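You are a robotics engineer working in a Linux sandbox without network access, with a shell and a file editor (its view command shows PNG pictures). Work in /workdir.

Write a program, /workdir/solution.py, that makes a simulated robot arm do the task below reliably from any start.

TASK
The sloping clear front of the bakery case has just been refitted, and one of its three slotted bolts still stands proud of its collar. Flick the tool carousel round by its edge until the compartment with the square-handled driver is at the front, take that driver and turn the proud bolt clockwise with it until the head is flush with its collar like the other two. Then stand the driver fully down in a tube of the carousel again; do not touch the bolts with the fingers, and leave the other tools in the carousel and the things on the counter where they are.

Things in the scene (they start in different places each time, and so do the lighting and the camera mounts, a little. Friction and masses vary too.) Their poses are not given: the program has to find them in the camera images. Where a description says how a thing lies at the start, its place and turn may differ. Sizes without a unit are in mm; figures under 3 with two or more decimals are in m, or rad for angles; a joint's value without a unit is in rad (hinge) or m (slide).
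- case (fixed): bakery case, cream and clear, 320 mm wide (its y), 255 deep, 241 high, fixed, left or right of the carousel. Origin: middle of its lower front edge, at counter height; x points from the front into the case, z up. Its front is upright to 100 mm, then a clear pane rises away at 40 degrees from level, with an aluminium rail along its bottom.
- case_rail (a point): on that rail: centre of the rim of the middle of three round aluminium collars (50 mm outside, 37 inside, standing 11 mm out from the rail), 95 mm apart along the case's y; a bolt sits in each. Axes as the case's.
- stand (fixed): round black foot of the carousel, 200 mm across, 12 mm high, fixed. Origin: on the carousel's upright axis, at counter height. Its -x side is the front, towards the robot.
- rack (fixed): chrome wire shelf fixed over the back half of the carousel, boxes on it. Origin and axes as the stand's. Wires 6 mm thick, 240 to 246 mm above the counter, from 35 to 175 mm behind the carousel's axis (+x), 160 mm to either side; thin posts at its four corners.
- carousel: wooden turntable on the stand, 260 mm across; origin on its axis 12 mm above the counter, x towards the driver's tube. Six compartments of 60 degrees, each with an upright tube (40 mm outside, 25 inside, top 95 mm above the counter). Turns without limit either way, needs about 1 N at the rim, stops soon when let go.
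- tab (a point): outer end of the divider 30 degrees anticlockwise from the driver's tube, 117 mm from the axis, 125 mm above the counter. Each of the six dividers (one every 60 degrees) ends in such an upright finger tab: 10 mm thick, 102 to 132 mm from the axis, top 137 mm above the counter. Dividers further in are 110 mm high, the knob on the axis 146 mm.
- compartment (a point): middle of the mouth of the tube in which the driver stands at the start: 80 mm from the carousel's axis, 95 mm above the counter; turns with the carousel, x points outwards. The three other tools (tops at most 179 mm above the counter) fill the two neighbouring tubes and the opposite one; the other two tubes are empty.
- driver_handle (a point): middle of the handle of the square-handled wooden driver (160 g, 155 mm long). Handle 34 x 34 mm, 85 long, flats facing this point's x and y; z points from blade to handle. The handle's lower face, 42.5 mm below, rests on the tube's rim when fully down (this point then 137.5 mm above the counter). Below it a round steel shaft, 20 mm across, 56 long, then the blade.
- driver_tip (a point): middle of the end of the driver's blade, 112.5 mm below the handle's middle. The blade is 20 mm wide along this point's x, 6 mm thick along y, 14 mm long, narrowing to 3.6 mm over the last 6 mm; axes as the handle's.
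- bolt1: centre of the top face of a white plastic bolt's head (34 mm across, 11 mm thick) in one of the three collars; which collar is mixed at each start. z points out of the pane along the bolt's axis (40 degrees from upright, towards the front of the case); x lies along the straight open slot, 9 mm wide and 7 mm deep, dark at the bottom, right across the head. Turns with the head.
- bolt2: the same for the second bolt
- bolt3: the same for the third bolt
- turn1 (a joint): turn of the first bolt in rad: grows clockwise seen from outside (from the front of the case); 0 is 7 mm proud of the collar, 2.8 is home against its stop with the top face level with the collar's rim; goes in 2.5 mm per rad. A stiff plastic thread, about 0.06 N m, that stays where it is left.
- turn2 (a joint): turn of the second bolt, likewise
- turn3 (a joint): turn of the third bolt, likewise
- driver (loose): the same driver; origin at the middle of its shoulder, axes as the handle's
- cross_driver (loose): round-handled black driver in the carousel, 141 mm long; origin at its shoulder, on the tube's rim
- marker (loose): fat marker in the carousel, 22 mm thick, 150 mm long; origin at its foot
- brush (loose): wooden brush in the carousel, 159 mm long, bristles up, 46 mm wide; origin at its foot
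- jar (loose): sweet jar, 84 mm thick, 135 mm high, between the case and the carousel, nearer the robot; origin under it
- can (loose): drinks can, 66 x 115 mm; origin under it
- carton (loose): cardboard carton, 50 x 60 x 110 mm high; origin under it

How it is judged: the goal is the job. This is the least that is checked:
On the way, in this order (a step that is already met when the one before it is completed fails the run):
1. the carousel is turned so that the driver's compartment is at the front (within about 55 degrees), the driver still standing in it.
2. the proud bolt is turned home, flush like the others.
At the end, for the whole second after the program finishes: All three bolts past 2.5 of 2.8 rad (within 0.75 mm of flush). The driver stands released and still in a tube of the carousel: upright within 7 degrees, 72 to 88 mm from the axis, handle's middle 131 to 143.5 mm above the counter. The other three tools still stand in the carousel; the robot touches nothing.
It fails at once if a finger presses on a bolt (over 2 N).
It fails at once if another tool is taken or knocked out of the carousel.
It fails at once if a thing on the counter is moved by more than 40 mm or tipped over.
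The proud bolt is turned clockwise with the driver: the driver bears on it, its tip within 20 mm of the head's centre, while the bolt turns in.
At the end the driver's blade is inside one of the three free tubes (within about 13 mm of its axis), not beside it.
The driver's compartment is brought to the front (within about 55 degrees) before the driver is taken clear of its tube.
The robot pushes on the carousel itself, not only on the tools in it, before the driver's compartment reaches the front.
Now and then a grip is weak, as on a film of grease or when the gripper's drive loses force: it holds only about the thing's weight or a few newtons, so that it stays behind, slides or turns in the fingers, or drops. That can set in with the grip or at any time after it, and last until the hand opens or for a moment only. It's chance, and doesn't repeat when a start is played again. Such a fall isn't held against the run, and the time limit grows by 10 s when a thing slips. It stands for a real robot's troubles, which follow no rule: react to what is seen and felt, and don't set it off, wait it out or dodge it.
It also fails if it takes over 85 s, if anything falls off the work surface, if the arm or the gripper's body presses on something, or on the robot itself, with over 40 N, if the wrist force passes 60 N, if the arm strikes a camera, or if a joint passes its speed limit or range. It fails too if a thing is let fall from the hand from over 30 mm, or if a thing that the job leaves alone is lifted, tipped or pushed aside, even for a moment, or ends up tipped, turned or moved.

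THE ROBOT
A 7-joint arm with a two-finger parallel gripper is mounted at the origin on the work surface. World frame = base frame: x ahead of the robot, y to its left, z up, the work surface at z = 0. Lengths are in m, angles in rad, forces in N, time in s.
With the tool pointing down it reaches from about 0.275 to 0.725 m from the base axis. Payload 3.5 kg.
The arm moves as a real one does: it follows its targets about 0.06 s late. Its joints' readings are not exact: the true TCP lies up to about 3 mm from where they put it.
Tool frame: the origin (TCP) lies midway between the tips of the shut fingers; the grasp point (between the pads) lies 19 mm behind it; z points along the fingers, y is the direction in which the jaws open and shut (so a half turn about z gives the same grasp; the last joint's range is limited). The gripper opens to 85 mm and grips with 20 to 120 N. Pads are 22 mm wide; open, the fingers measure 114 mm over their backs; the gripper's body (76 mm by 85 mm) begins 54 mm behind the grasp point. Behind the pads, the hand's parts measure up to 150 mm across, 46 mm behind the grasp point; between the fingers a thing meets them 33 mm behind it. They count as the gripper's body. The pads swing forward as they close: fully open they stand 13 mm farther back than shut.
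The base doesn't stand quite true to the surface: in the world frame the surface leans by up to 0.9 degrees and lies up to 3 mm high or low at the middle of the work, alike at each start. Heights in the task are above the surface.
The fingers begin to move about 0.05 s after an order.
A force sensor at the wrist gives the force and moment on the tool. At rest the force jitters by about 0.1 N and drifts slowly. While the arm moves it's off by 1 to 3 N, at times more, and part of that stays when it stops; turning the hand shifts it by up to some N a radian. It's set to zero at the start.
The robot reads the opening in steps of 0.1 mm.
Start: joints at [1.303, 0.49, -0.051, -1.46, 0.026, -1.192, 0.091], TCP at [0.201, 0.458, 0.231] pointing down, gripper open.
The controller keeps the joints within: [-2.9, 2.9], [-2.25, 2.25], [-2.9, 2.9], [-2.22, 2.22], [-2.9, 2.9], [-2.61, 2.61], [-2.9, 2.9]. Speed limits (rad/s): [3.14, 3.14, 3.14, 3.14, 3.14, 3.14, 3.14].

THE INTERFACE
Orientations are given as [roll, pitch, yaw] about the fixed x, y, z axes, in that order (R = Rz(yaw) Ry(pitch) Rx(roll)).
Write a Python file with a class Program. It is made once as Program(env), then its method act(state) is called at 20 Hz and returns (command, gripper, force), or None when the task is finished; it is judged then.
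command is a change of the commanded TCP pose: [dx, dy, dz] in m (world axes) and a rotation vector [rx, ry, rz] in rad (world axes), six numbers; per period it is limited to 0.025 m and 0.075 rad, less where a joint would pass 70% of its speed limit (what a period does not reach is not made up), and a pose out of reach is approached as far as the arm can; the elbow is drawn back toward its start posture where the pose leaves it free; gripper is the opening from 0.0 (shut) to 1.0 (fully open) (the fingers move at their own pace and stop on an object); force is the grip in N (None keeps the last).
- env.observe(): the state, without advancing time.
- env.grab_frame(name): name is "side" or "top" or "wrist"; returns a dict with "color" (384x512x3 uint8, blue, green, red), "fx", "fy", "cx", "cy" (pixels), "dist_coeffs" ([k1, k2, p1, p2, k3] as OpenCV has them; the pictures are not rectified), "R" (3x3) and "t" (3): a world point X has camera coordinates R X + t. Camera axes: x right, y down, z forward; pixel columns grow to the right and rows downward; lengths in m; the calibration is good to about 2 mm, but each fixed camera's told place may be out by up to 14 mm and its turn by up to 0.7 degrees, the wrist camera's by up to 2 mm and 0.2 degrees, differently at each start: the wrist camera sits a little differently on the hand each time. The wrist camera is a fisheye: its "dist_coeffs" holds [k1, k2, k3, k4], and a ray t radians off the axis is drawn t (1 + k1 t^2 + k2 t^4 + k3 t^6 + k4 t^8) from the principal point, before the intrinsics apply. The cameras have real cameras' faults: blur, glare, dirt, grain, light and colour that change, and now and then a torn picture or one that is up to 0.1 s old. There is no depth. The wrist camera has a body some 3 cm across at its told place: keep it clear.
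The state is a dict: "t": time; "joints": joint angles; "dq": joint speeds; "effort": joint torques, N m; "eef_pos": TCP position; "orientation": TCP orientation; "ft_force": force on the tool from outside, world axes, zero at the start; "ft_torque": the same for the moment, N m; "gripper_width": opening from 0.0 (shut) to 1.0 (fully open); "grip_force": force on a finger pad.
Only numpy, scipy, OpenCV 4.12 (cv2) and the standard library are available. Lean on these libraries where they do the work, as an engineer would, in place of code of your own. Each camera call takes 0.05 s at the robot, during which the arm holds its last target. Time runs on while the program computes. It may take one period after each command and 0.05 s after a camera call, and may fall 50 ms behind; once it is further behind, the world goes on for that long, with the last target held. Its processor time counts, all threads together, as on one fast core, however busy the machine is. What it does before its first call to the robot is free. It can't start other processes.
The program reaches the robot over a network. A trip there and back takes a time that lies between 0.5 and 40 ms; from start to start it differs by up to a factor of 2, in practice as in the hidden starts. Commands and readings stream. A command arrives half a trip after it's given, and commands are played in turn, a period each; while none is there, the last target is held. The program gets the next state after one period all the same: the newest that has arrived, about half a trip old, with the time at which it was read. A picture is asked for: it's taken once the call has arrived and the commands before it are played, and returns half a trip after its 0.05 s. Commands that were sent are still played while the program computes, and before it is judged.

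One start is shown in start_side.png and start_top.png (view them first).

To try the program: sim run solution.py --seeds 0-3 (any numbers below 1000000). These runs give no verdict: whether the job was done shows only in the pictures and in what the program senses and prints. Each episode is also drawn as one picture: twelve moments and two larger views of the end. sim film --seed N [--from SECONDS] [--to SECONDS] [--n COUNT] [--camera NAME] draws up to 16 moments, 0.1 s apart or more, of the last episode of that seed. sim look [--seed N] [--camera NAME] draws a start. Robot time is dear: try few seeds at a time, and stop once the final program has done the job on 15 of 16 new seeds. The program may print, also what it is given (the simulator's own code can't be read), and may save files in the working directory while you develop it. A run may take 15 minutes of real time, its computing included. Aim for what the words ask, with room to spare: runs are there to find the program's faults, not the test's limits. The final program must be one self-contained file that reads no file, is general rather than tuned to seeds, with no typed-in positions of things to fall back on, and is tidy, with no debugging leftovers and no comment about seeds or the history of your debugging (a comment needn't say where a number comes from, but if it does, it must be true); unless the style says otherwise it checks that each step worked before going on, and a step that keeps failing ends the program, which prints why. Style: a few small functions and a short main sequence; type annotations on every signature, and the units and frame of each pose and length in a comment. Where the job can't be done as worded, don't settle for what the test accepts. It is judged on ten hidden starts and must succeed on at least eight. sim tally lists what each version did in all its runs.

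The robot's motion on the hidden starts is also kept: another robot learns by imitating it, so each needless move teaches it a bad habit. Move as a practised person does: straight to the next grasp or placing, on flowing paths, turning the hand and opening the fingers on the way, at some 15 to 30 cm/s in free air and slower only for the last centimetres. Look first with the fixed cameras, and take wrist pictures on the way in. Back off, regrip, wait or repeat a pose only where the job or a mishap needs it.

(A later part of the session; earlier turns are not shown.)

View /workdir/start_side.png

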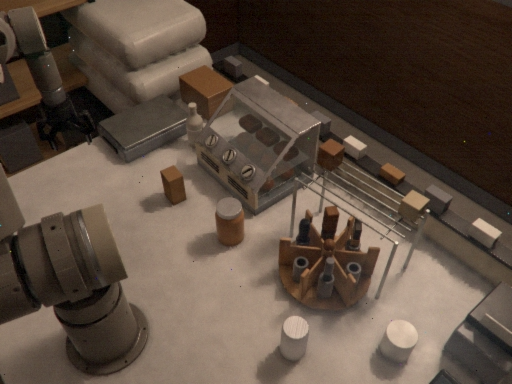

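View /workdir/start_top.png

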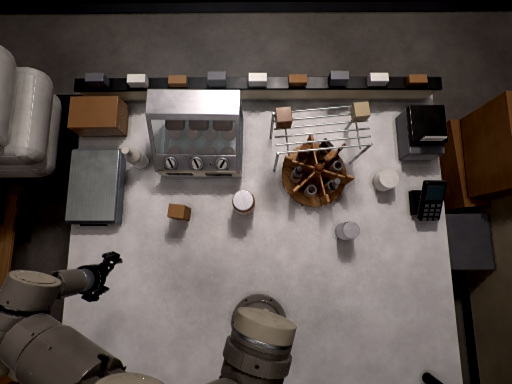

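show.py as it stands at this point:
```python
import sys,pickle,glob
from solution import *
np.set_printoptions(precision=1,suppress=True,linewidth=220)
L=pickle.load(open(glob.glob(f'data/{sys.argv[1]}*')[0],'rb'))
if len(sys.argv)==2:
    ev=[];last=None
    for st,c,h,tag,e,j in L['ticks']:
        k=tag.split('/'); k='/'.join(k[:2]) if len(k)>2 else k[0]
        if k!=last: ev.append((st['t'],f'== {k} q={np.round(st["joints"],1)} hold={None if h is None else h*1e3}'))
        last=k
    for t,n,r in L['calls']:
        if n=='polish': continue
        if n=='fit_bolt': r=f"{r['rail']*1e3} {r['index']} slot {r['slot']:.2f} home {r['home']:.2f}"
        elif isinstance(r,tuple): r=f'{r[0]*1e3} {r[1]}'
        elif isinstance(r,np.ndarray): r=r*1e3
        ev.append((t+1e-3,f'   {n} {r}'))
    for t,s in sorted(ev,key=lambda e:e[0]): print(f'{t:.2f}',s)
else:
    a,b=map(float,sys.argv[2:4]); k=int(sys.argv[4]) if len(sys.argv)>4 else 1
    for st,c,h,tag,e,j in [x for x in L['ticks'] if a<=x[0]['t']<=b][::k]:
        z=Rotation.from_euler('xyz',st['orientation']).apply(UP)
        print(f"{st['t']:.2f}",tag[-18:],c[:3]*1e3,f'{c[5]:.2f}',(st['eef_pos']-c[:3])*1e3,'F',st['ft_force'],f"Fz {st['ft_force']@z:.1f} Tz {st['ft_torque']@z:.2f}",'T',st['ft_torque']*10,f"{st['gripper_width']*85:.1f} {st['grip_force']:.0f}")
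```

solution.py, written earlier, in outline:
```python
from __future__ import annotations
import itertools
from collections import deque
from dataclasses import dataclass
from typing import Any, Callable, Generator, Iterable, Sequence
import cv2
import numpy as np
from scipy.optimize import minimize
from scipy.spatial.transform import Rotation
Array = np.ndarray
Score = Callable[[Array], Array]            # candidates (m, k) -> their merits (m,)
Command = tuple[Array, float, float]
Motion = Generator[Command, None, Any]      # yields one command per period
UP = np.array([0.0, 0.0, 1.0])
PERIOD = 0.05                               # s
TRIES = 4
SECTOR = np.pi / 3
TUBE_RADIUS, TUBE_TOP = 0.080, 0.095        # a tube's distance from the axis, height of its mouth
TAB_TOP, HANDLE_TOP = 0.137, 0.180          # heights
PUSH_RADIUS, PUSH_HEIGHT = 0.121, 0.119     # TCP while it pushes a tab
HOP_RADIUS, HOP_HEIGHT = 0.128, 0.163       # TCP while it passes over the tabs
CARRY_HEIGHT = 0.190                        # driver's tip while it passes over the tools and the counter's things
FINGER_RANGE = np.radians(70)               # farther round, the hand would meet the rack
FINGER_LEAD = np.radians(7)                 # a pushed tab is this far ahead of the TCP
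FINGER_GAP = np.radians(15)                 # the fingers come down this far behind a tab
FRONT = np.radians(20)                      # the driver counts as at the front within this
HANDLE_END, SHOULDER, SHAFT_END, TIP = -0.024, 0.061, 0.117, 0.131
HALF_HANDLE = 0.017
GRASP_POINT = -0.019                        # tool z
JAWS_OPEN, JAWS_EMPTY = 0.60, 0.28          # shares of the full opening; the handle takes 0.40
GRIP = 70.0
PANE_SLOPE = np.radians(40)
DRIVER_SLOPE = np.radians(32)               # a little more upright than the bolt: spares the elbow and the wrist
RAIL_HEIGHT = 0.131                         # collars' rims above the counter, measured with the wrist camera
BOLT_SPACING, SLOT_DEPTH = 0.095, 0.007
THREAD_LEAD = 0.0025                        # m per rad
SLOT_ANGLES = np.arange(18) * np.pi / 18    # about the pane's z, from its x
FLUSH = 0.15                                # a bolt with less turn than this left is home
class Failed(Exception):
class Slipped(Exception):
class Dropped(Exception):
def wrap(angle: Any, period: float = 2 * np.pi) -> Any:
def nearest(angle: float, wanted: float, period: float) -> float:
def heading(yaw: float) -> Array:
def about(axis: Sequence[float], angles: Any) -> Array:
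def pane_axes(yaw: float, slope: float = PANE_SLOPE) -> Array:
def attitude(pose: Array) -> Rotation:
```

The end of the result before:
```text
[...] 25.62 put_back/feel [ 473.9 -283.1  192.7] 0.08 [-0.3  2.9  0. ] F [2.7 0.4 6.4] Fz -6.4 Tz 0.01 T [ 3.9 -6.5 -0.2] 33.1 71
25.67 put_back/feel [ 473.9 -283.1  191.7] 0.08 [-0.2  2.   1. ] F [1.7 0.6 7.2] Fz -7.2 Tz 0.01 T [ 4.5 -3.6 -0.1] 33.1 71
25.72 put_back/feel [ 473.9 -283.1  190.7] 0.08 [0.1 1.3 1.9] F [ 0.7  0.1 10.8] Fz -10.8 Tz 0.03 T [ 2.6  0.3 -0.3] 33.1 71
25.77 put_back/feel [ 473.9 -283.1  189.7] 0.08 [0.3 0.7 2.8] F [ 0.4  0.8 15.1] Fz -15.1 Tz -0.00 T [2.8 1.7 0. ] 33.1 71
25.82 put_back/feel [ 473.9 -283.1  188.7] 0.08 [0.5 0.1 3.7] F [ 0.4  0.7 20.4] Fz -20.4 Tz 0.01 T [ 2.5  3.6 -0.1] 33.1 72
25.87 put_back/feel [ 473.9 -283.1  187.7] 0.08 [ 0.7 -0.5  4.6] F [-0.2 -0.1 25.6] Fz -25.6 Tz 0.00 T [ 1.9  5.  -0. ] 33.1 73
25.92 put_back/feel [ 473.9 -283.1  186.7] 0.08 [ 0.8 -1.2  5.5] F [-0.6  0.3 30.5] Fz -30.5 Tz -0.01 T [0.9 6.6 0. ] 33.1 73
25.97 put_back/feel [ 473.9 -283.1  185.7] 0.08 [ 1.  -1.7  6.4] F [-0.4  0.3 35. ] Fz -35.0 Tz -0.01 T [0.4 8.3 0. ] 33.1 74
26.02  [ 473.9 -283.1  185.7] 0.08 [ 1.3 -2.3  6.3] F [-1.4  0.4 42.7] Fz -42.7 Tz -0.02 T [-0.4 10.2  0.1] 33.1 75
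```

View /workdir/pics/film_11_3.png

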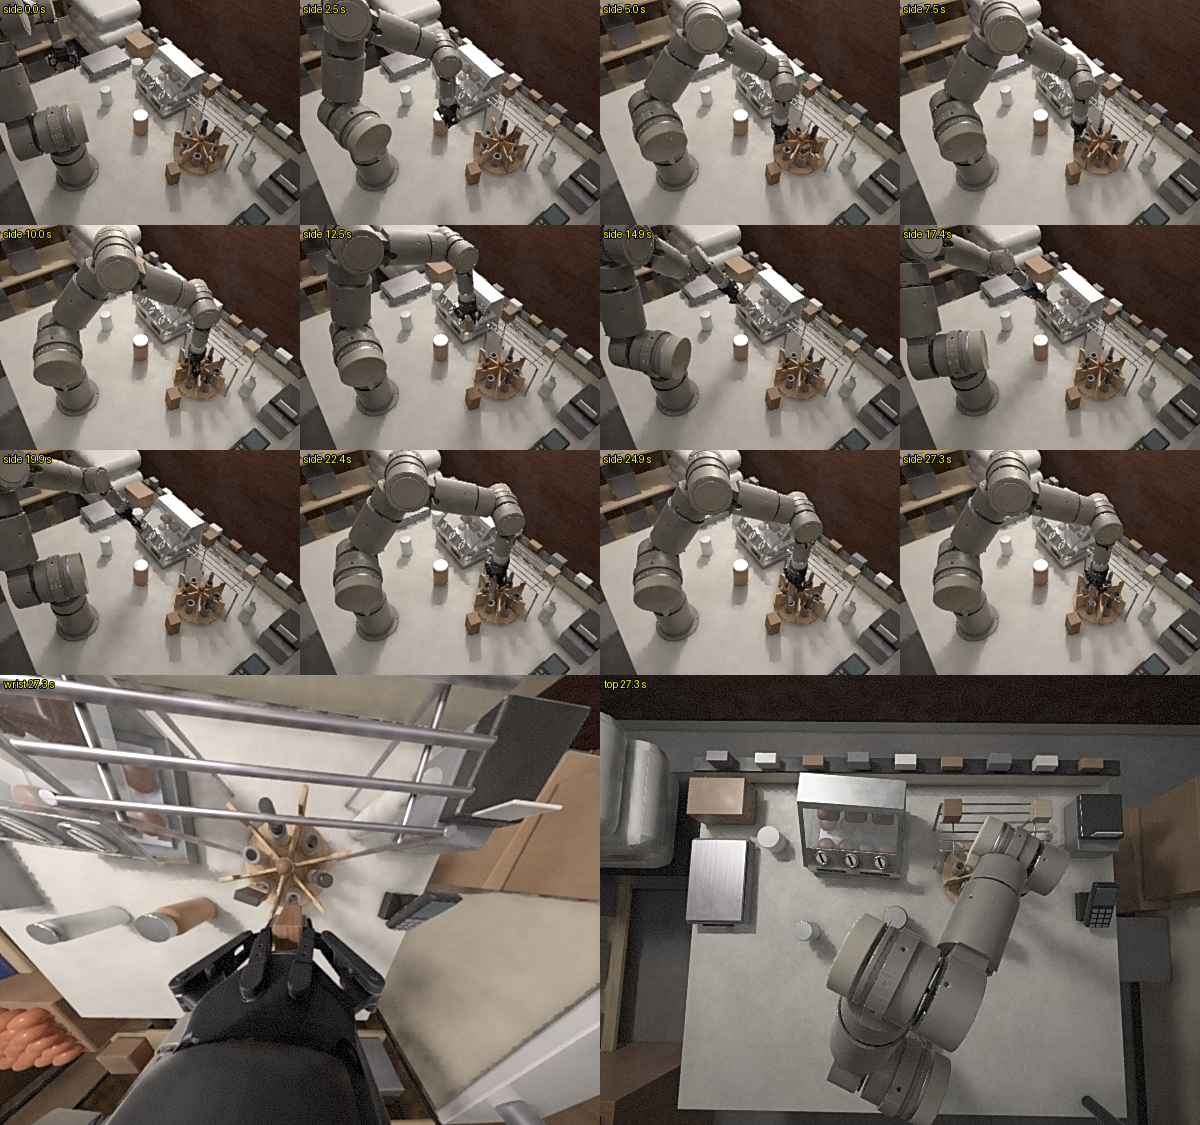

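```bash
cd /workdir; python3 show.py r_550_-270 14.2 19.2 2; python3 show.py r_550_-270 22.1 24.5 2; cat > hand.py <<'E'
import sys,pickle,glob
from solution import *
import solution as S
np.set_printoptions(precision=1,suppress=True,linewidth=220)
rows=[]
for n in sys.argv[1:]:
    L=pickle.load(open(glob.glob(f'data/{n}*')[0],'rb')); m,e=L['mount']; row=[]
    for f in L['frames']:
        h=[x[2] for x in L['ticks'] if x[0]['t']<f['time']]
        if f['name']!='wrist' or not h or h[-1] is None: continue
        v=View(f|m|{'t':m['t']+e},GRASP_POINT*UP,300,240); p,s=find_hold(v); print(n,round(f['time'],1),p*1e3,round(s,2))
        im=cv2.resize(np.clip(np.exp(v.tone)-20,0,255).astype(np.uint8),None,fx=3,fy=3,interpolation=cv2.INTER_CUBIC)
        pts=np.vstack([handle_edges(.001).mean(0),ring([0,0,SHAFT_END],.01,0,24)[0][[20,21,22,23,0,1,2,3,4]],[[.01,0,TIP]]])
        for q in cv2.perspectiveTransform(in_hand(pts,p[None]).astype(np.float32),v.projection)[0]: cv2.circle(im,tuple(((q+.5)*48-8).astype(int)),16,(0,255,0),-1,cv2.LINE_AA,4)
        row.append(im[30:600,210:510])
    rows.append(np.hstack((row+[row[0]*0]*6)[:6]))
cv2.imwrite('data/m.png',np.vstack(rows))
E
python3 hand.py r_515_-245 r_515_100 r_550_-270
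```

View /workdir/data/m.png

```text
14.21 drive_bolt/settle [486.6 162.7 276.4] 2.38 [-0.8 -2.3 -1.5] F [-0.5 -0.6 -2.4] Fz 1.8 Tz -0.02 T [ 0.   7.4 -0.1] 33.3 43
14.38 olt/turn_bolt/feel [487.  163.  275.7] 2.38 [ 0.  -1.7 -0.7] F [ 0.2 -0.4 -1.9] Fz 1.8 Tz -0.02 T [-0.1  6.3 -0.1] 33.3 43
14.47 olt/turn_bolt/feel [489.1 164.5 272.1] 2.39 [-2.4 -1.5  2.1] F [-0.5  0.4 -1.8] Fz 1.2 Tz -0.03 T [0.8 7.  0.5] 33.3 43
14.57 olt/turn_bolt/feel [493.4 167.4 264.7] 2.40 [-5.  -3.6  7. ] F [-1.1 -0.9 -1.6] Fz 0.8 Tz -0.01 T [-0.1  7.1 -0.1] 33.3 43
14.68 olt/turn_bolt/feel [498.7 171.1 255.6] 2.41 [-5.9 -3.9  9.3] F [-0.4 -0.8 -1.9] Fz 1.5 Tz -0.02 T [0.3 6.8 0.2] 33.3 43
14.78 olt/turn_bolt/feel [503.8 174.6 246.9] 2.41 [-6.1 -3.6  7.9] F [-0.2 -0.2 -2. ] Fz 1.6 Tz -0.01 T [0.3 7.1 0.1] 33.3 43
14.88 olt/turn_bolt/feel [507.9 176.8 240.4] 2.42 [-5.  -2.3  4.7] F [-0.4 -0.1 -2.2] Fz 1.6 Tz -0.03 T [0.5 6.9 0.3] 33.3 43
14.97 olt/turn_bolt/feel [510.5 177.4 236.7] 2.42 [-3.3 -0.5  1. ] F [-0.6  0.4 -2.6] Fz 1.9 Tz -0.02 T [0.6 7.1 0.3] 33.3 43
15.07 olt/turn_bolt/feel [512.4 177.3 234.4] 2.42 [-2.1  0.3  0.1] F [-0.4 -0.9 -2.4] Fz 1.9 Tz -0.02 T [0.4 7.1 0.2] 33.3 43
15.18 olt/turn_bolt/feel [513.9 177.2 232.6] 2.42 [-1.1  0.5  1.6] F [ 0.3 -0.1 -1.4] Fz 1.4 Tz -0.01 T [0.4 6.9 0. ] 33.3 43
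15.28 olt/turn_bolt/feel [515.1 177.2 231.2] 2.42 [-0.6  0.5  2. ] F [-0.6 -0.1 -1.9] Fz 1.3 Tz -0.02 T [0.3 7.  0.2] 33.3 43
15.38 olt/turn_bolt/feel [516.  177.1 230.1] 2.42 [-0.6  0.2  1.3] F [ 0.2 -0.  -2. ] Fz 1.8 Tz -0.02 T [0.3 7.  0.1] 33.3 43
15.47 olt/turn_bolt/feel [516.9 177.  228.9] 2.42 [-0.8  0.2  1.1] F [-0.1 -0.2 -2.4] Fz 2.0 Tz -0.02 T [0.2 7.  0.1] 33.3 43
15.57 olt/turn_bolt/feel [517.9 177.  227.8] 2.42 [-0.8  0.2  1.1] F [-0.  -0.5 -2.6] Fz 2.2 Tz -0.03 T [0.2 7.  0.2] 33.3 43
15.68 olt/turn_bolt/feel [518.8 176.9 226.7] 2.42 [-0.9  0.1  1. ] F [ 0.4  0.1 -1.9] Fz 1.8 Tz -0.02 T [0.2 6.9 0.1] 33.3 43
15.78 ive_bolt/turn_bolt [517.9 177.  227.8] 2.41 [ 1. -0. -1.] F [-2.9 -0.3  2.4] Fz -3.5 Tz -0.00 T [-0.9  8.1 -0.9] 33.3 44
15.88 ive_bolt/turn_bolt [518.2 176.9 227.5] 2.35 [ 0.6 -0.  -1.3] F [ 0.4 -0.9 -2.8] Fz 2.6 Tz -0.02 T [-0.   6.8 -0.1] 33.3 44
15.97 ive_bolt/turn_bolt [518.6 176.9 226.9] 2.24 [-0.7  0.5  0.9] F [ 0.5 -0.9 -1.9] Fz 1.9 Tz -0.01 T [0.6 6.6 0.2] 33.3 44
16.07 ive_bolt/turn_bolt [519.2 176.9 226.3] 2.11 [-0.8 -0.2  0.7] F [-2.5 -0.5 -3.4] Fz 1.6 Tz -0.03 T [-1.6  9.6 -1.1] 33.3 44
16.18 ive_bolt/turn_bolt [519.6 176.8 225.8] 1.99 [-0.8 -0.7  0.1] F [-2.7 -1.8 -0.2] Fz -1.2 Tz -0.10 T [-2.9 11.4 -1.2] 33.3 44
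16.27 ive_bolt/turn_bolt [519.8 176.8 225.5] 1.86 [-0.7 -0.6 -0.3] F [-3.1 -1.5  0.9] Fz -2.4 Tz -0.08 T [-3.1 11.8 -1.5] 33.3 44
16.38 ive_bolt/turn_bolt [520.1 176.8 225.1] 1.74 [-1.  -0.4 -0.4] F [-3.3 -1.7 -0.3] Fz -1.4 Tz -0.10 T [-2.6 12.4 -0.9] 33.3 44
16.48 ive_bolt/turn_bolt [520.4 176.8 224.7] 1.61 [-1.1 -0.3 -0.5] F [-3.9 -0.9 -0.4] Fz -1.7 Tz -0.09 T [-1.8 13.6 -0.7] 33.3 44
16.57 ive_bolt/turn_bolt [520.7 176.8 224.4] 1.49 [-1.1 -0.1 -0.7] F [-4.  -0.4  0.5] Fz -2.6 Tz -0.10 T [-1.  14.4 -0.1] 33.3 44
16.68 ive_bolt/turn_bolt [520.9 176.7 224.2] 1.36 [-1.1  0.2 -0.9] F [-5.1 -0.6  1.1] Fz -3.6 Tz -0.09 T [-0.4 15.1  0.1] 33.3 44
16.77 ive_bolt/turn_bolt [521.1 176.7 223.9] 1.24 [-1.   0.6 -0.9] F [-4.5 -0.4 -0.2] Fz -2.2 Tz -0.11 T [ 0.4 16.3  0.8] 33.3 44
16.88 ive_bolt/turn_bolt [521.4 176.7 223.6] 1.11 [-0.9  1.3 -0.7] F [-4.6  1.5 -0.7] Fz -1.8 Tz -0.08 T [ 1.8 16.   1.3] 33.3 44
16.98 ive_bolt/turn_bolt [521.5 176.7 223.4] 0.99 [-0.7  1.5 -0.8] F [-4.9  1.1  1.4] Fz -3.8 Tz -0.09 T [ 2.5 15.   1.9] 33.3 44
17.07 ive_bolt/turn_bolt [521.7 176.7 223.2] 0.86 [-0.6  1.7 -0.8] F [-4.2  1.3  1.5] Fz -3.5 Tz -0.08 T [ 2.6 13.3  2. ] 33.3 44
17.18 ive_bolt/turn_bolt [522.  176.7 222.9] 0.74 [-0.5  1.8 -0.6] F [-3.3  1.5  0.3] Fz -2.1 Tz -0.10 T [ 2.4 11.6  2.2] 33.3 44
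17.27 ive_bolt/turn_bolt [522.2 176.7 222.6] 0.61 [-0.4  1.9 -0.5] F [-3.2 -0.5  0.6] Fz -2.2 Tz -0.08 T [ 2.2 10.1  1.9] 33.3 44
17.38 ive_bolt/turn_bolt [522.4 176.7 222.3] 0.49 [-0.3  1.9 -0.5] F [-2.9 -0.2  2. ] Fz -3.2 Tz -0.09 T [1.5 8.5 1.6] 33.3 44
17.48 ive_bolt/turn_bolt [522.6 176.7 222.1] 0.38 [-0.1  1.8 -0.5] F [-3.  -0.2  2.1] Fz -3.3 Tz -0.09 T [0.5 7.4 1.1] 33.3 44
17.57 ive_bolt/turn_bolt [522.6 176.6 222. ] 0.30 [ 0.1  1.7 -0.6] F [-3.5  0.3  2.8] Fz -4.2 Tz -0.07 T [0.1 7.  0.6] 33.3 44
17.68 ive_bolt/turn_bolt [522.7 176.6 222. ] 0.25 [ 0.2  1.6 -0.7] F [-2.4 -1.   2.9] Fz -3.7 Tz -0.08 T [-0.6  6.2  0.3] 33.3 44
17.77 ive_bolt/turn_bolt [522.8 176.6 221.9] 0.20 [ 0.1  1.5 -0.7] F [-1.6 -0.3  1.6] Fz -2.2 Tz -0.06 T [-1.2  5.7 -0.3] 33.3 44
17.88 ive_bolt/turn_bolt [522.9 176.6 221.7] 0.16 [ 0.   1.5 -0.7] F [-2.3 -0.4  1.9] Fz -2.8 Tz -0.07 T [-1.6  5.6 -0.4] 33.3 44
17.98 ive_bolt/turn_bolt [523.  176.6 221.6] 0.12 [ 0.   1.4 -0.8] F [-2.2 -0.8  2.5] Fz -3.3 Tz -0.06 T [-2.   5.8 -0.8] 33.5 44
18.07 ive_bolt/turn_bolt [523.  176.6 221.6] 0.08 [ 0.1  1.3 -0.8] F [-2.5 -0.9  2.4] Fz -3.3 Tz -0.07 T [-2.4  5.8 -0.9] 33.5 44
18.18 ive_bolt/turn_bolt [523.1 176.6 221.5] 0.04 [ 0.   1.3 -0.8] F [-1.8 -1.9  2.6] Fz -3.1 Tz -0.07 T [-2.7  6.1 -1.1] 33.5 44
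18.27 ive_bolt/turn_bolt [523.1 176.6 221.5] 0.00 [ 0.   1.2 -0.8] F [-2.6 -1.1  3. ] Fz -3.9 Tz -0.07 T [-2.9  6.4 -1.3] 33.5 44
18.38 ive_bolt/turn_bolt [523.1 176.6 221.5] -0.04 [ 0.   1.2 -0.9] F [-2.6 -1.2  2.7] Fz -3.6 Tz -0.17 T [-3.9  6.4 -0.7] 33.5 44
18.48 olt/turn_bolt/move [523.1 176.6 221.5] -0.03 [ 0.   1.1 -1.1] F [-2.8 -1.3  1.9] Fz -3.1 Tz -0.28 T [-4.6  6.9  0.2] 33.5 44
18.57 olt/turn_bolt/move [522.4 176.7 222.3] 0.01 [ 1.   1.  -1.5] F [-0.5 -0.7 -1.3] Fz 0.9 Tz -0.23 T [-1.9  7.3  1.2] 33.5 43
18.68 olt/turn_bolt/move [519.8 176.9 225.4] 0.06 [ 3.3  1.  -4.2] F [ 1.  -0.2 -3.2] Fz 3.3 Tz -0.08 T [-1.   5.6  0.1] 33.5 43
18.77 drive_bolt/move [514.1 177.2 231.7] 0.08 [ 6.8 -0.2 -7.9] F [ 0.6 -0.8 -2.9] Fz 2.8 Tz -0.01 T [0.2 6.7 0. ] 33.5 43
18.88 drive_bolt/move [504.1 177.6 240.7] 0.08 [ 10.9   0.3 -11.2] F [ 0.1  0.7 -2.9] Fz 2.5 Tz -0.01 T [0.8 7.1 0.3] 33.5 43
18.98 drive_bolt/settle [490.2 178.  251.4] 0.08 [ 15.9   0.  -12.4] F [ 0.7 -0.3 -1.5] Fz 1.7 Tz -0.01 T [0.3 6.4 0.1] 33.5 43
19.07 drive_bolt/settle [477.5 178.3 260.8] 0.08 [ 15.5   0.  -10.9] F [ 0.8 -0.4 -1.8] Fz 2.0 Tz -0.00 T [0.5 6.7 0. ] 33.5 43
19.18 drive_bolt/settle [471.2 178.4 265.4] 0.08 [ 7.9  0.2 -5.2] F [-0.9 -1.  -1.2] Fz 0.6 Tz 0.00 T [ 0.3  7.3 -0.1] 33.5 43
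22.10 put_back/settle [ 476.7 -278.4  226.5] 0.08 [ 1.8  1.  -1.3] F [ 0.  -0.3 -2.6] Fz 2.6 Tz 0.00 T [-0.1 -0.  -0. ] 33.3 43
22.27 put_back/feel [ 476.6 -278.4  225.8] 0.08 [1.5 0.3 0.7] F [-0.1 -0.2 -1.7] Fz 1.7 Tz 0.00 T [-0.   0.2 -0. ] 33.3 43
22.37 put_back/feel [ 476.5 -278.6  222.5] 0.08 [1.5 0.2 3.8] F [ 0.  -0.1 -1.6] Fz 1.6 Tz 0.01 T [-0.1  0.  -0.1] 33.3 43
22.47 put_back/feel [ 476.2 -278.9  215.6] 0.08 [1.7 0.4 8.2] F [-0.3 -0.3 -1. ] Fz 1.0 Tz 0.00 T [-0.  0. -0.] 33.3 43
22.57 put_back/feel [ 475.9 -279.4  207.1] 0.08 [ 1.6  0.5 11.3] F [-0.1 -0.1 -0.9] Fz 0.9 Tz -0.00 T [-0.  0.  0.] 33.3 43
22.67 put_back/feel [ 475.6 -279.7  199.8] 0.08 [1.  0.4 9.8] F [ 0.1 -0.5 -1.1] Fz 1.1 Tz -0.00 T [-0.4  0.   0. ] 33.3 43
22.77 put_back/feel [ 475.4 -279.9  195.2] 0.08 [0.  0.7 5.3] F [ 0.6  0.3 -3. ] Fz 3.0 Tz 0.00 T [ 0.  0. -0.] 33.3 43
22.87 put_back/move [ 475.6 -279.7  199.7] 0.08 [ 0.   0.2 -4.2] F [0.6 1.2 3. ] Fz -3.0 Tz 0.03 T [ 4.5 -0.8 -0.3] 33.3 44
22.97 put_back/feel [ 475.9 -279.8  198.8] 0.08 [-1.   0.4 -4. ] F [ 1.5 -0.8 -2.8] Fz 2.8 Tz -0.00 T [-0.4 -1.1  0. ] 33.3 43
23.07 put_back/feel [ 477.2 -279.7  196.8] 0.08 [-1.9  0.1  1.8] F [ 0.8 -0.  -0.7] Fz 0.7 Tz -0.00 T [-0.2 -0.5  0. ] 33.3 43
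23.17 put_back/feel [ 478.5 -279.7  194.7] 0.08 [-1.4 -0.1  2.6] F [ 0.1 -0.2 -2.8] Fz 2.8 Tz -0.00 T [-0.  0.  0.] 33.3 43
23.27 put_back/feel [ 478.9 -279.6  192.7] 0.08 [ 0.7 -0.4  3.9] F [ 0.4 -0.2 -1.7] Fz 1.7 Tz 0.01 T [-0.  -0.2 -0.1] 33.3 43
23.37 put_back/feel [ 478.9 -279.6  190.7] 0.08 [ 1.3 -0.3  3.3] F [ 0.8 -0.5  3.5] Fz -3.5 Tz 0.01 T [ 0.6 -0.9 -0.1] 33.3 44
23.47 put_back/move [ 478.9 -279.6  192.8] 0.08 [ 0.9 -0.4 -0.7] F [ 1.4  1.5 12.9] Fz -12.9 Tz 0.02 T [ 3.8 -2.9 -0.2] 33.2 70
23.57 put_back/feel [ 478.4 -279.7  193.7] 0.08 [ 1.4 -0.8 -1.9] F [ 3.1  0.2 11.7] Fz -11.7 Tz 0.01 T [ 0.9 -5.6 -0.1] 33.2 69
23.67 put_back/feel [ 476.1 -279.9  195.1] 0.08 [ 2.7 -0.1 -2.7] F [ 1.6 -0.9  1.8] Fz -1.8 Tz -0.01 T [-2.2 -3.2  0.1] 33.1 69
23.77 put_back/feel [ 473.3 -280.1  195.2] 0.08 [ 3.1  0.7 -2.1] F [ 0.1 -0.3 -2.2] Fz 2.2 Tz 0.02 T [ 0.1 -0.2 -0.2] 33.1 69
23.87 put_back/feel [ 472.  -280.2  193.7] 0.08 [0.3 0.7 0.7] F [-0.1  0.2 -1.5] Fz 1.5 Tz 0.01 T [-0.   0.6 -0.1] 33.1 69
23.97 put_back/feel [ 471.9 -280.2  191.7] 0.08 [-0.8  0.   2.6] F [ 0.1 -0.4 -1.6] Fz 1.6 Tz -0.00 T [-0.2  0.2  0. ] 33.1 69
24.07 put_back/feel [ 471.9 -280.2  189.7] 0.08 [-0.3  0.   3.1] F [-0.7  1.1  6.4] Fz -6.4 Tz 0.01 T [ 2.1  5.4 -0.1] 33.1 70
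24.17 put_back/feel [ 471.9 -280.2  187.7] 0.08 [ 0.2 -1.   4.9] F [-2.1 -0.4 17.6] Fz -17.6 Tz 0.01 T [ 0.4  9.9 -0.1] 33.1 72
24.27 put_back/move [ 471.9 -280.2  191.1] 0.08 [ 0.5 -2.4  1.3] F [-2.7 -0.4 26.8] Fz -26.8 Tz -0.01 T [-2.3 11.8 -0. ] 33.1 73
24.37 put_back/feel [ 472.3 -280.   192.9] 0.08 [-0.3 -2.2 -0.3] F [-0.6 -1.6 16.5] Fz -16.5 Tz -0.02 T [-4.9  3.4  0.1] 33.1 72
24.47 put_back/feel [ 473.9 -278.9  195. ] 0.08 [-2.1 -1.7 -2.2] F [-0.5 -2.2 10.9] Fz -10.9 Tz -0.00 T [-4.9  2.7  0. ] 33.1 71
r_515_-245 10.4 [ -1.2 -29.1] 1.08
r_515_-245 12.0 [ -2.9 -18.3] 0.98
r_515_-245 13.4 [ -1.7 -14.4] 1.13
r_515_-245 18.9 [ -1.6 -11.8] 0.78
r_515_-245 21.6 [  -2.8 -104.8] 1.01
r_515_100 8.7 [ -1.5 -28.2] 0.69
r_515_100 10.2 [ -1.6 -21.5] 0.93
r_515_100 11.5 [ -2.  -13.3] 0.92
r_515_100 17.2 [ -1.1 -22.9] 0.91
r_515_100 19.9 [ -1.2 -16. ] 0.79
r_550_-270 10.8 [ -2.4 -36.6] 1.03
r_550_-270 12.8 [-2.2 -0.2] 1.19
r_550_-270 14.3 [-0.7 -5. ] 1.05
r_550_-270 19.5 [ -5.3 -63.5] 1.09
r_550_-270 22.1 [ -4.5 -70. ] 1.13
```

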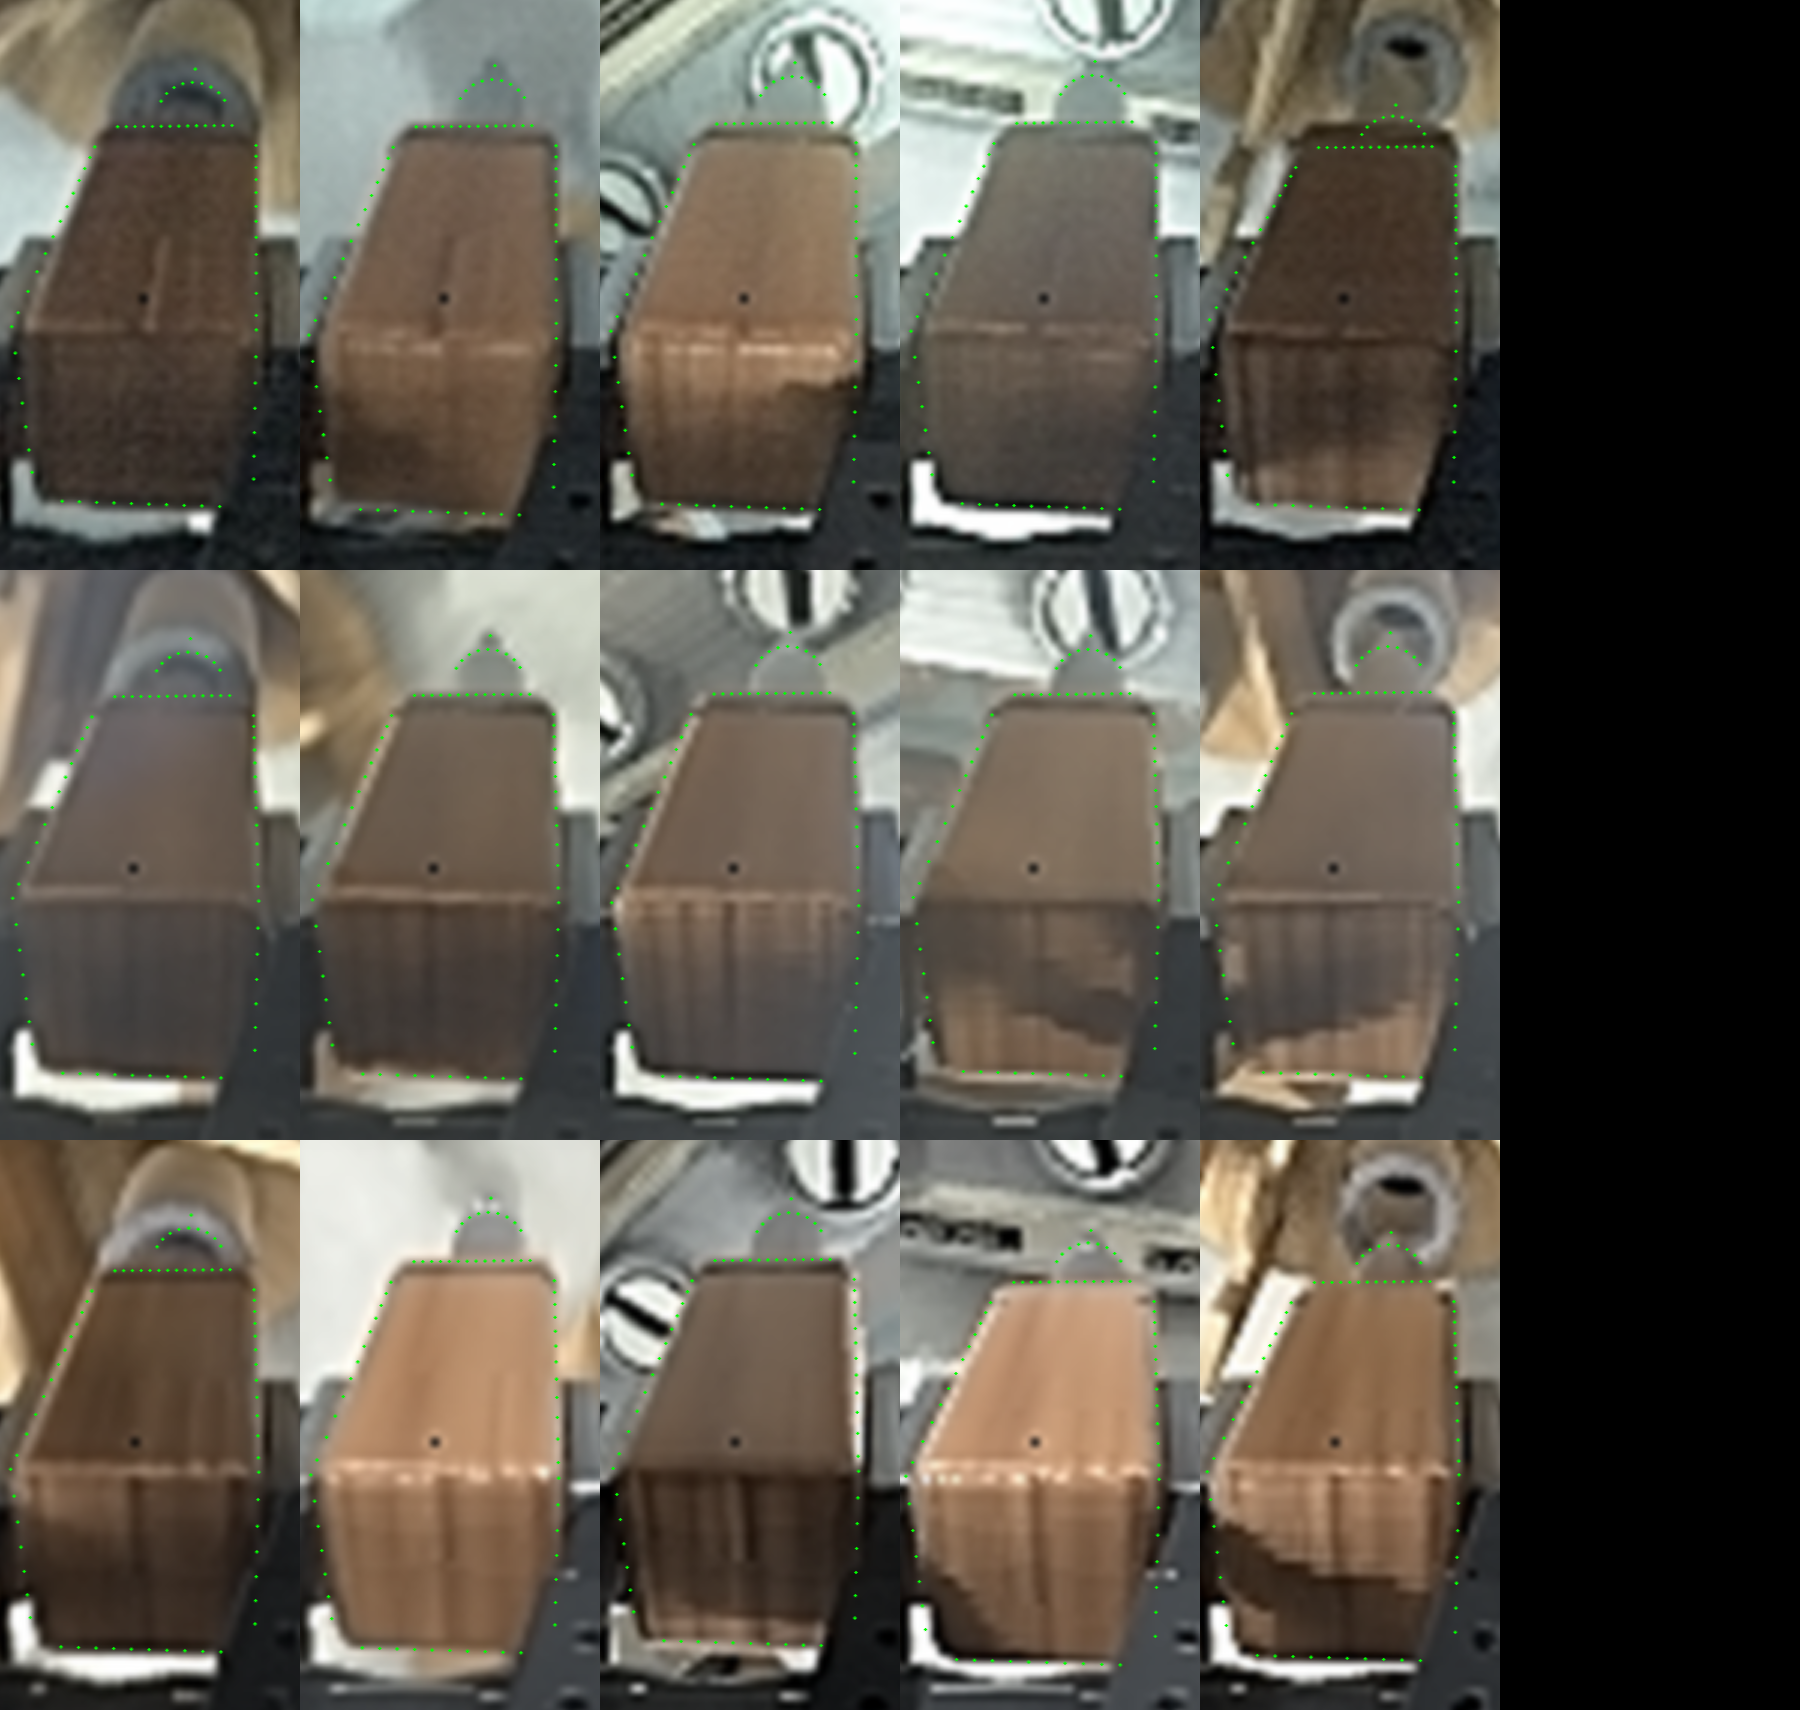

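```bash
cd /workdir; python3 show.py r_550_-270 9.9 14.2 4 | cut -c1-24,70-; cat > t16.py <<'E'
import sys,pickle,glob
from solution import *
np.set_printoptions(precision=0,suppress=True,linewidth=250)
sets=[]
for id in('515_-245','515_100','550_-270'):
    log,fr=pickle.load(open(f'data/e_{id}.pkl','rb')); F={f['tag']:f for f in fr}
    f=F['c1']; st=f['st']; R=Rotation.from_euler('xyz',st['orientation']).as_matrix(); he=dict(R=f['R']@R,t=f['t']+f['R']@st['eef_pos'])
    he['t']=he['t']+he['R']@fit_fingertips(View(f|he,GRASP_POINT*UP,300,240))
    sets.append([View(F[t]|he,GRASP_POINT*UP,300,240) for t in('l','t1','t2','b','b2','b4','b5')])
for n in sorted(glob.glob('data/r_*')):
    L=pickle.load(open(n,'rb')); m,e=L['mount']; row=[]
    for f in L['frames']:
        h=[x[2] for x in L['ticks'] if x[0]['t']<f['time']]
        if f['name']=='wrist' and h and h[-1] is not None: row.append(View(f|m|{'t':m['t']+e},GRASP_POINT*UP,300,240))
    sets.append(row)
def merit(v,wr,ws,lum,sc):
    shaft = ring([0, 0, SHAFT_END], 0.010, 0.0015, 48); shaft = shaft[:, (shaft[0, :, 0] > 0.002) & (np.abs(shaft[0, :, 1]) > 0.003)]
    o,h=handle_edges(.001),handle_edges(.0015)
    def sh(e):
        x=v.sample(v.tone,e); s=x[:,0]-x[:,1]; s-=lum*s.mean(-1,keepdims=True); return np.tanh(np.linalg.norm(s,axis=-1)/sc).mean(-1)
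    return lambda p: sh(in_hand(o,p))+ws*sh(in_hand(shaft,p))+wr*v.contrast(v.red,in_hand(h,p),.2)
for a in((1,.4,.6,.25),(.5,.4,.6,.25),(.5,.2,.6,.25),(0,.25,.6,.25),(.5,.25,.3,.5),(.5,.25,.6,.5),(1,.25,.3,.5),(.3,.25,.7,.4)):
    out=[]
    for s in sets:
        r=[]
        for v in s:
            m=merit(v,*a); p=search(lambda p: v.contrast(v.red, in_hand(handle_edges(.003), p), 0.2), np.array([0.009, 0]), (0.021, 0.6), (15, 31))
            p=search(m,p,(.005,.14),(9,19)); r.append(polish(m,p,(.001,.01))[0][1]*1e3)
        out.append(np.array(r))
    print(a,*out)
E
python3 t16.py
```

```text
9.92 take_driver/settle  F [ 0.1 -0.4  0. ] Fz -0.0 Tz 0.00 T [-0.2  0.  -0. ] 51.0 0
10.12 take_driver/settle] F [-0.5 -0.3 -1.3] Fz 1.3 Tz 0.01 T [-0.1 -0.  -0.1] 51.0 0
10.32 take_driver [ 475..  -1.1 -0.5] Fz 0.5 Tz 0.00 T [-0.3 -0.2 -0. ] 47.5 0
10.52 take_driver/move [F [-0.5 -0.6 -1.8] Fz 1.8 Tz 0.01 T [-0.  -0.5 -0.1] 33.1 69
10.72 take_driver/move [7] F [ 1.   0.3 -4.8] Fz 4.8 Tz 0.01 T [ 1.7 -1.7 -0.1] 33.1 70
10.99 take_driver/move [2] F [ 1.3 -0.  -6.3] Fz 6.3 Tz 0.01 T [ 1.  -1.5 -0.1] 33.3 43
11.19 take_driver/move [9] F [ 0.3  0.4 -2.5] Fz 2.5 Tz 0.01 T [-0.1 -0.1 -0.1] 33.3 43
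11.39 drive_bolt/move [ ] F [-0.2 -1.3 -1.6] Fz 1.6 Tz 0.02 T [-0.7  0.2 -0.2] 33.3 43
11.59 drive_bolt/move [ ] F [-0.6 -1.4 -1. ] Fz 1.0 Tz 0.01 T [-0.9  0.8 -0.1] 33.3 43
11.79 drive_bolt/move [ ] F [-1.2 -0.1 -2.8] Fz 2.7 Tz -0.01 T [-0.1  0.7  0.1] 33.3 43
11.99 drive_bolt/move [  F [ 0.5  0.5 -3.1] Fz 3.1 Tz 0.00 T [-0.1  0.9 -0. ] 33.3 43
12.19 drive_bolt/move [  F [-0.3 -1.2 -1.4] Fz 1.4 Tz 0.01 T [-0.1  1.5 -0.1] 33.3 43
12.39 drive_bolt/move [4[ 0.1  0.9 -1.7] Fz 1.7 Tz -0.00 T [-0.1  1.5  0. ] 33.3 43
12.59 drive_bolt/move [4[-0.5  0.2 -3. ] Fz 2.9 Tz -0.01 T [0.1 2.1 0.1] 33.3 44
12.79 drive_bolt/move [4[ 0.4 -0.2 -1.6] Fz 1.6 Tz 0.01 T [-0.1  2.4 -0.1] 33.3 44
13.06 drive_bolt/move [4[ 0.5 -0.  -0.7] Fz 0.8 Tz -0.01 T [0.7 2.3 0.2] 33.3 44
13.26 drive_bolt/move [4[-1.5 -1.4 -3.2] Fz 2.7 Tz -0.02 T [-0.2  3.5  0.1] 33.3 44
13.46 drive_bolt/move [4[ 0.9 -0.2 -1.5] Fz 1.8 Tz -0.01 T [-0.1  4.5  0. ] 33.3 43
13.66 drive_bolt/move [4[-0.2 -0.4 -1.6] Fz 1.4 Tz -0.01 T [0.2 5.4 0.1] 33.3 43
13.86 drive_bolt/settle F [-0.8 -0.9 -1.9] Fz 1.3 Tz -0.02 T [0.4 6.  0.3] 33.3 43
14.06 drive_bolt/settle -2.1  0.9 -2.1] Fz 0.6 Tz -0.02 T [0.9 7.4 0.5] 33.3 43
(1, 0.4, 0.6, 0.25) [ 1. -2. -6. -2. -0. -7.  7.] [ 14. -10.   9.  33.  27.  -3.  15.] [-25. -31. -33. -28. -29. -44. -12.] [-29. -18. -14. -21. -13.] [-29. -21. -13. -24.  82.] [-36.  -1.  -4. -64. -70.]
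(0.5, 0.4, 0.6, 0.25) [ 1. -1. -6. -2.  1. -6. 11.] [ 15. -10.  10.  33.  27.  -3.  16.] [-23. -30. -32. -18. -28. -36. -11.] [-30. -15. -14. -12. -11.] [-28. -21. -13. -15.  85.] [-36.  -2.  -5. -76. -70.]
(0.5, 0.2, 0.6, 0.25) [-2. -1. -5. -4. -1. -7. 11.] [20. -9.  8. 31. 27. -2. 15.] [-25. -32. -40. -31. -32. -35. -11.] [-30. -20. -15. -14. -13.] [-26. -20. -16. -16. -46.] [-34.  -4.  -6. -70. -72.]
(0, 0.25, 0.6, 0.25) [-0.  2. -5. -2.  0. -5. 11.] [20. -8. 10. 32. 27.  2. 16.] [-24. -31. -28. -18. -18. -35. -11.] [-29. -14. -14.  -9. -13.] [-27. -20. -14. -15.  -2.] [  6.  -3.  -5. -78. -70.]
(0.5, 0.25, 0.3, 0.5) [-1. -1. -5. -4. -0. -6. 11.] [20. -9.  9. 32. 27.  2. 15.] [-24. -29. -39. -31. -30. -35. -12.] [-30. -19. -14. -12. -13.] [-29. -20. -14. -15. -17.] [-35.  -3.  -6. -73. -71.]
(0.5, 0.25, 0.6, 0.5) [-4. -1. -4. -4. -1. -7.  8.] [19. -9.  9. 34. 27.  2. 15.] [-24. -28. -34. -32. -30. -41. -12.] [-29. -19. -14. -14. -13.] [-29. -21. -15. -16. -20.] [-33.  -3.  -8. -71. -72.]
(1, 0.25, 0.3, 0.5) [-1. -2. -5. -5. -2. -8.  8.] [20. -8.  8. 32. 27. -3. 14.] [-26. -32. -40. -30. -32. -35. -13.] [-30. -20. -15. -23. -14.] [-29. -21. -16. -26. -20.] [-35.  -2.  -6. -68. -70.]
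(0.3, 0.25, 0.7, 0.4) [-4. -1. -4. -4. -1. 58.  8.] [ -5. -10.   9.  35.  27.   2.  55.] [-24. -28. -35. -17. -17. -41. -11.] [-29. -19. -13. -14. -13.] [-27. -21. -14. -15. -19.] [-33.  -3.  -8. -73. -71.]
```

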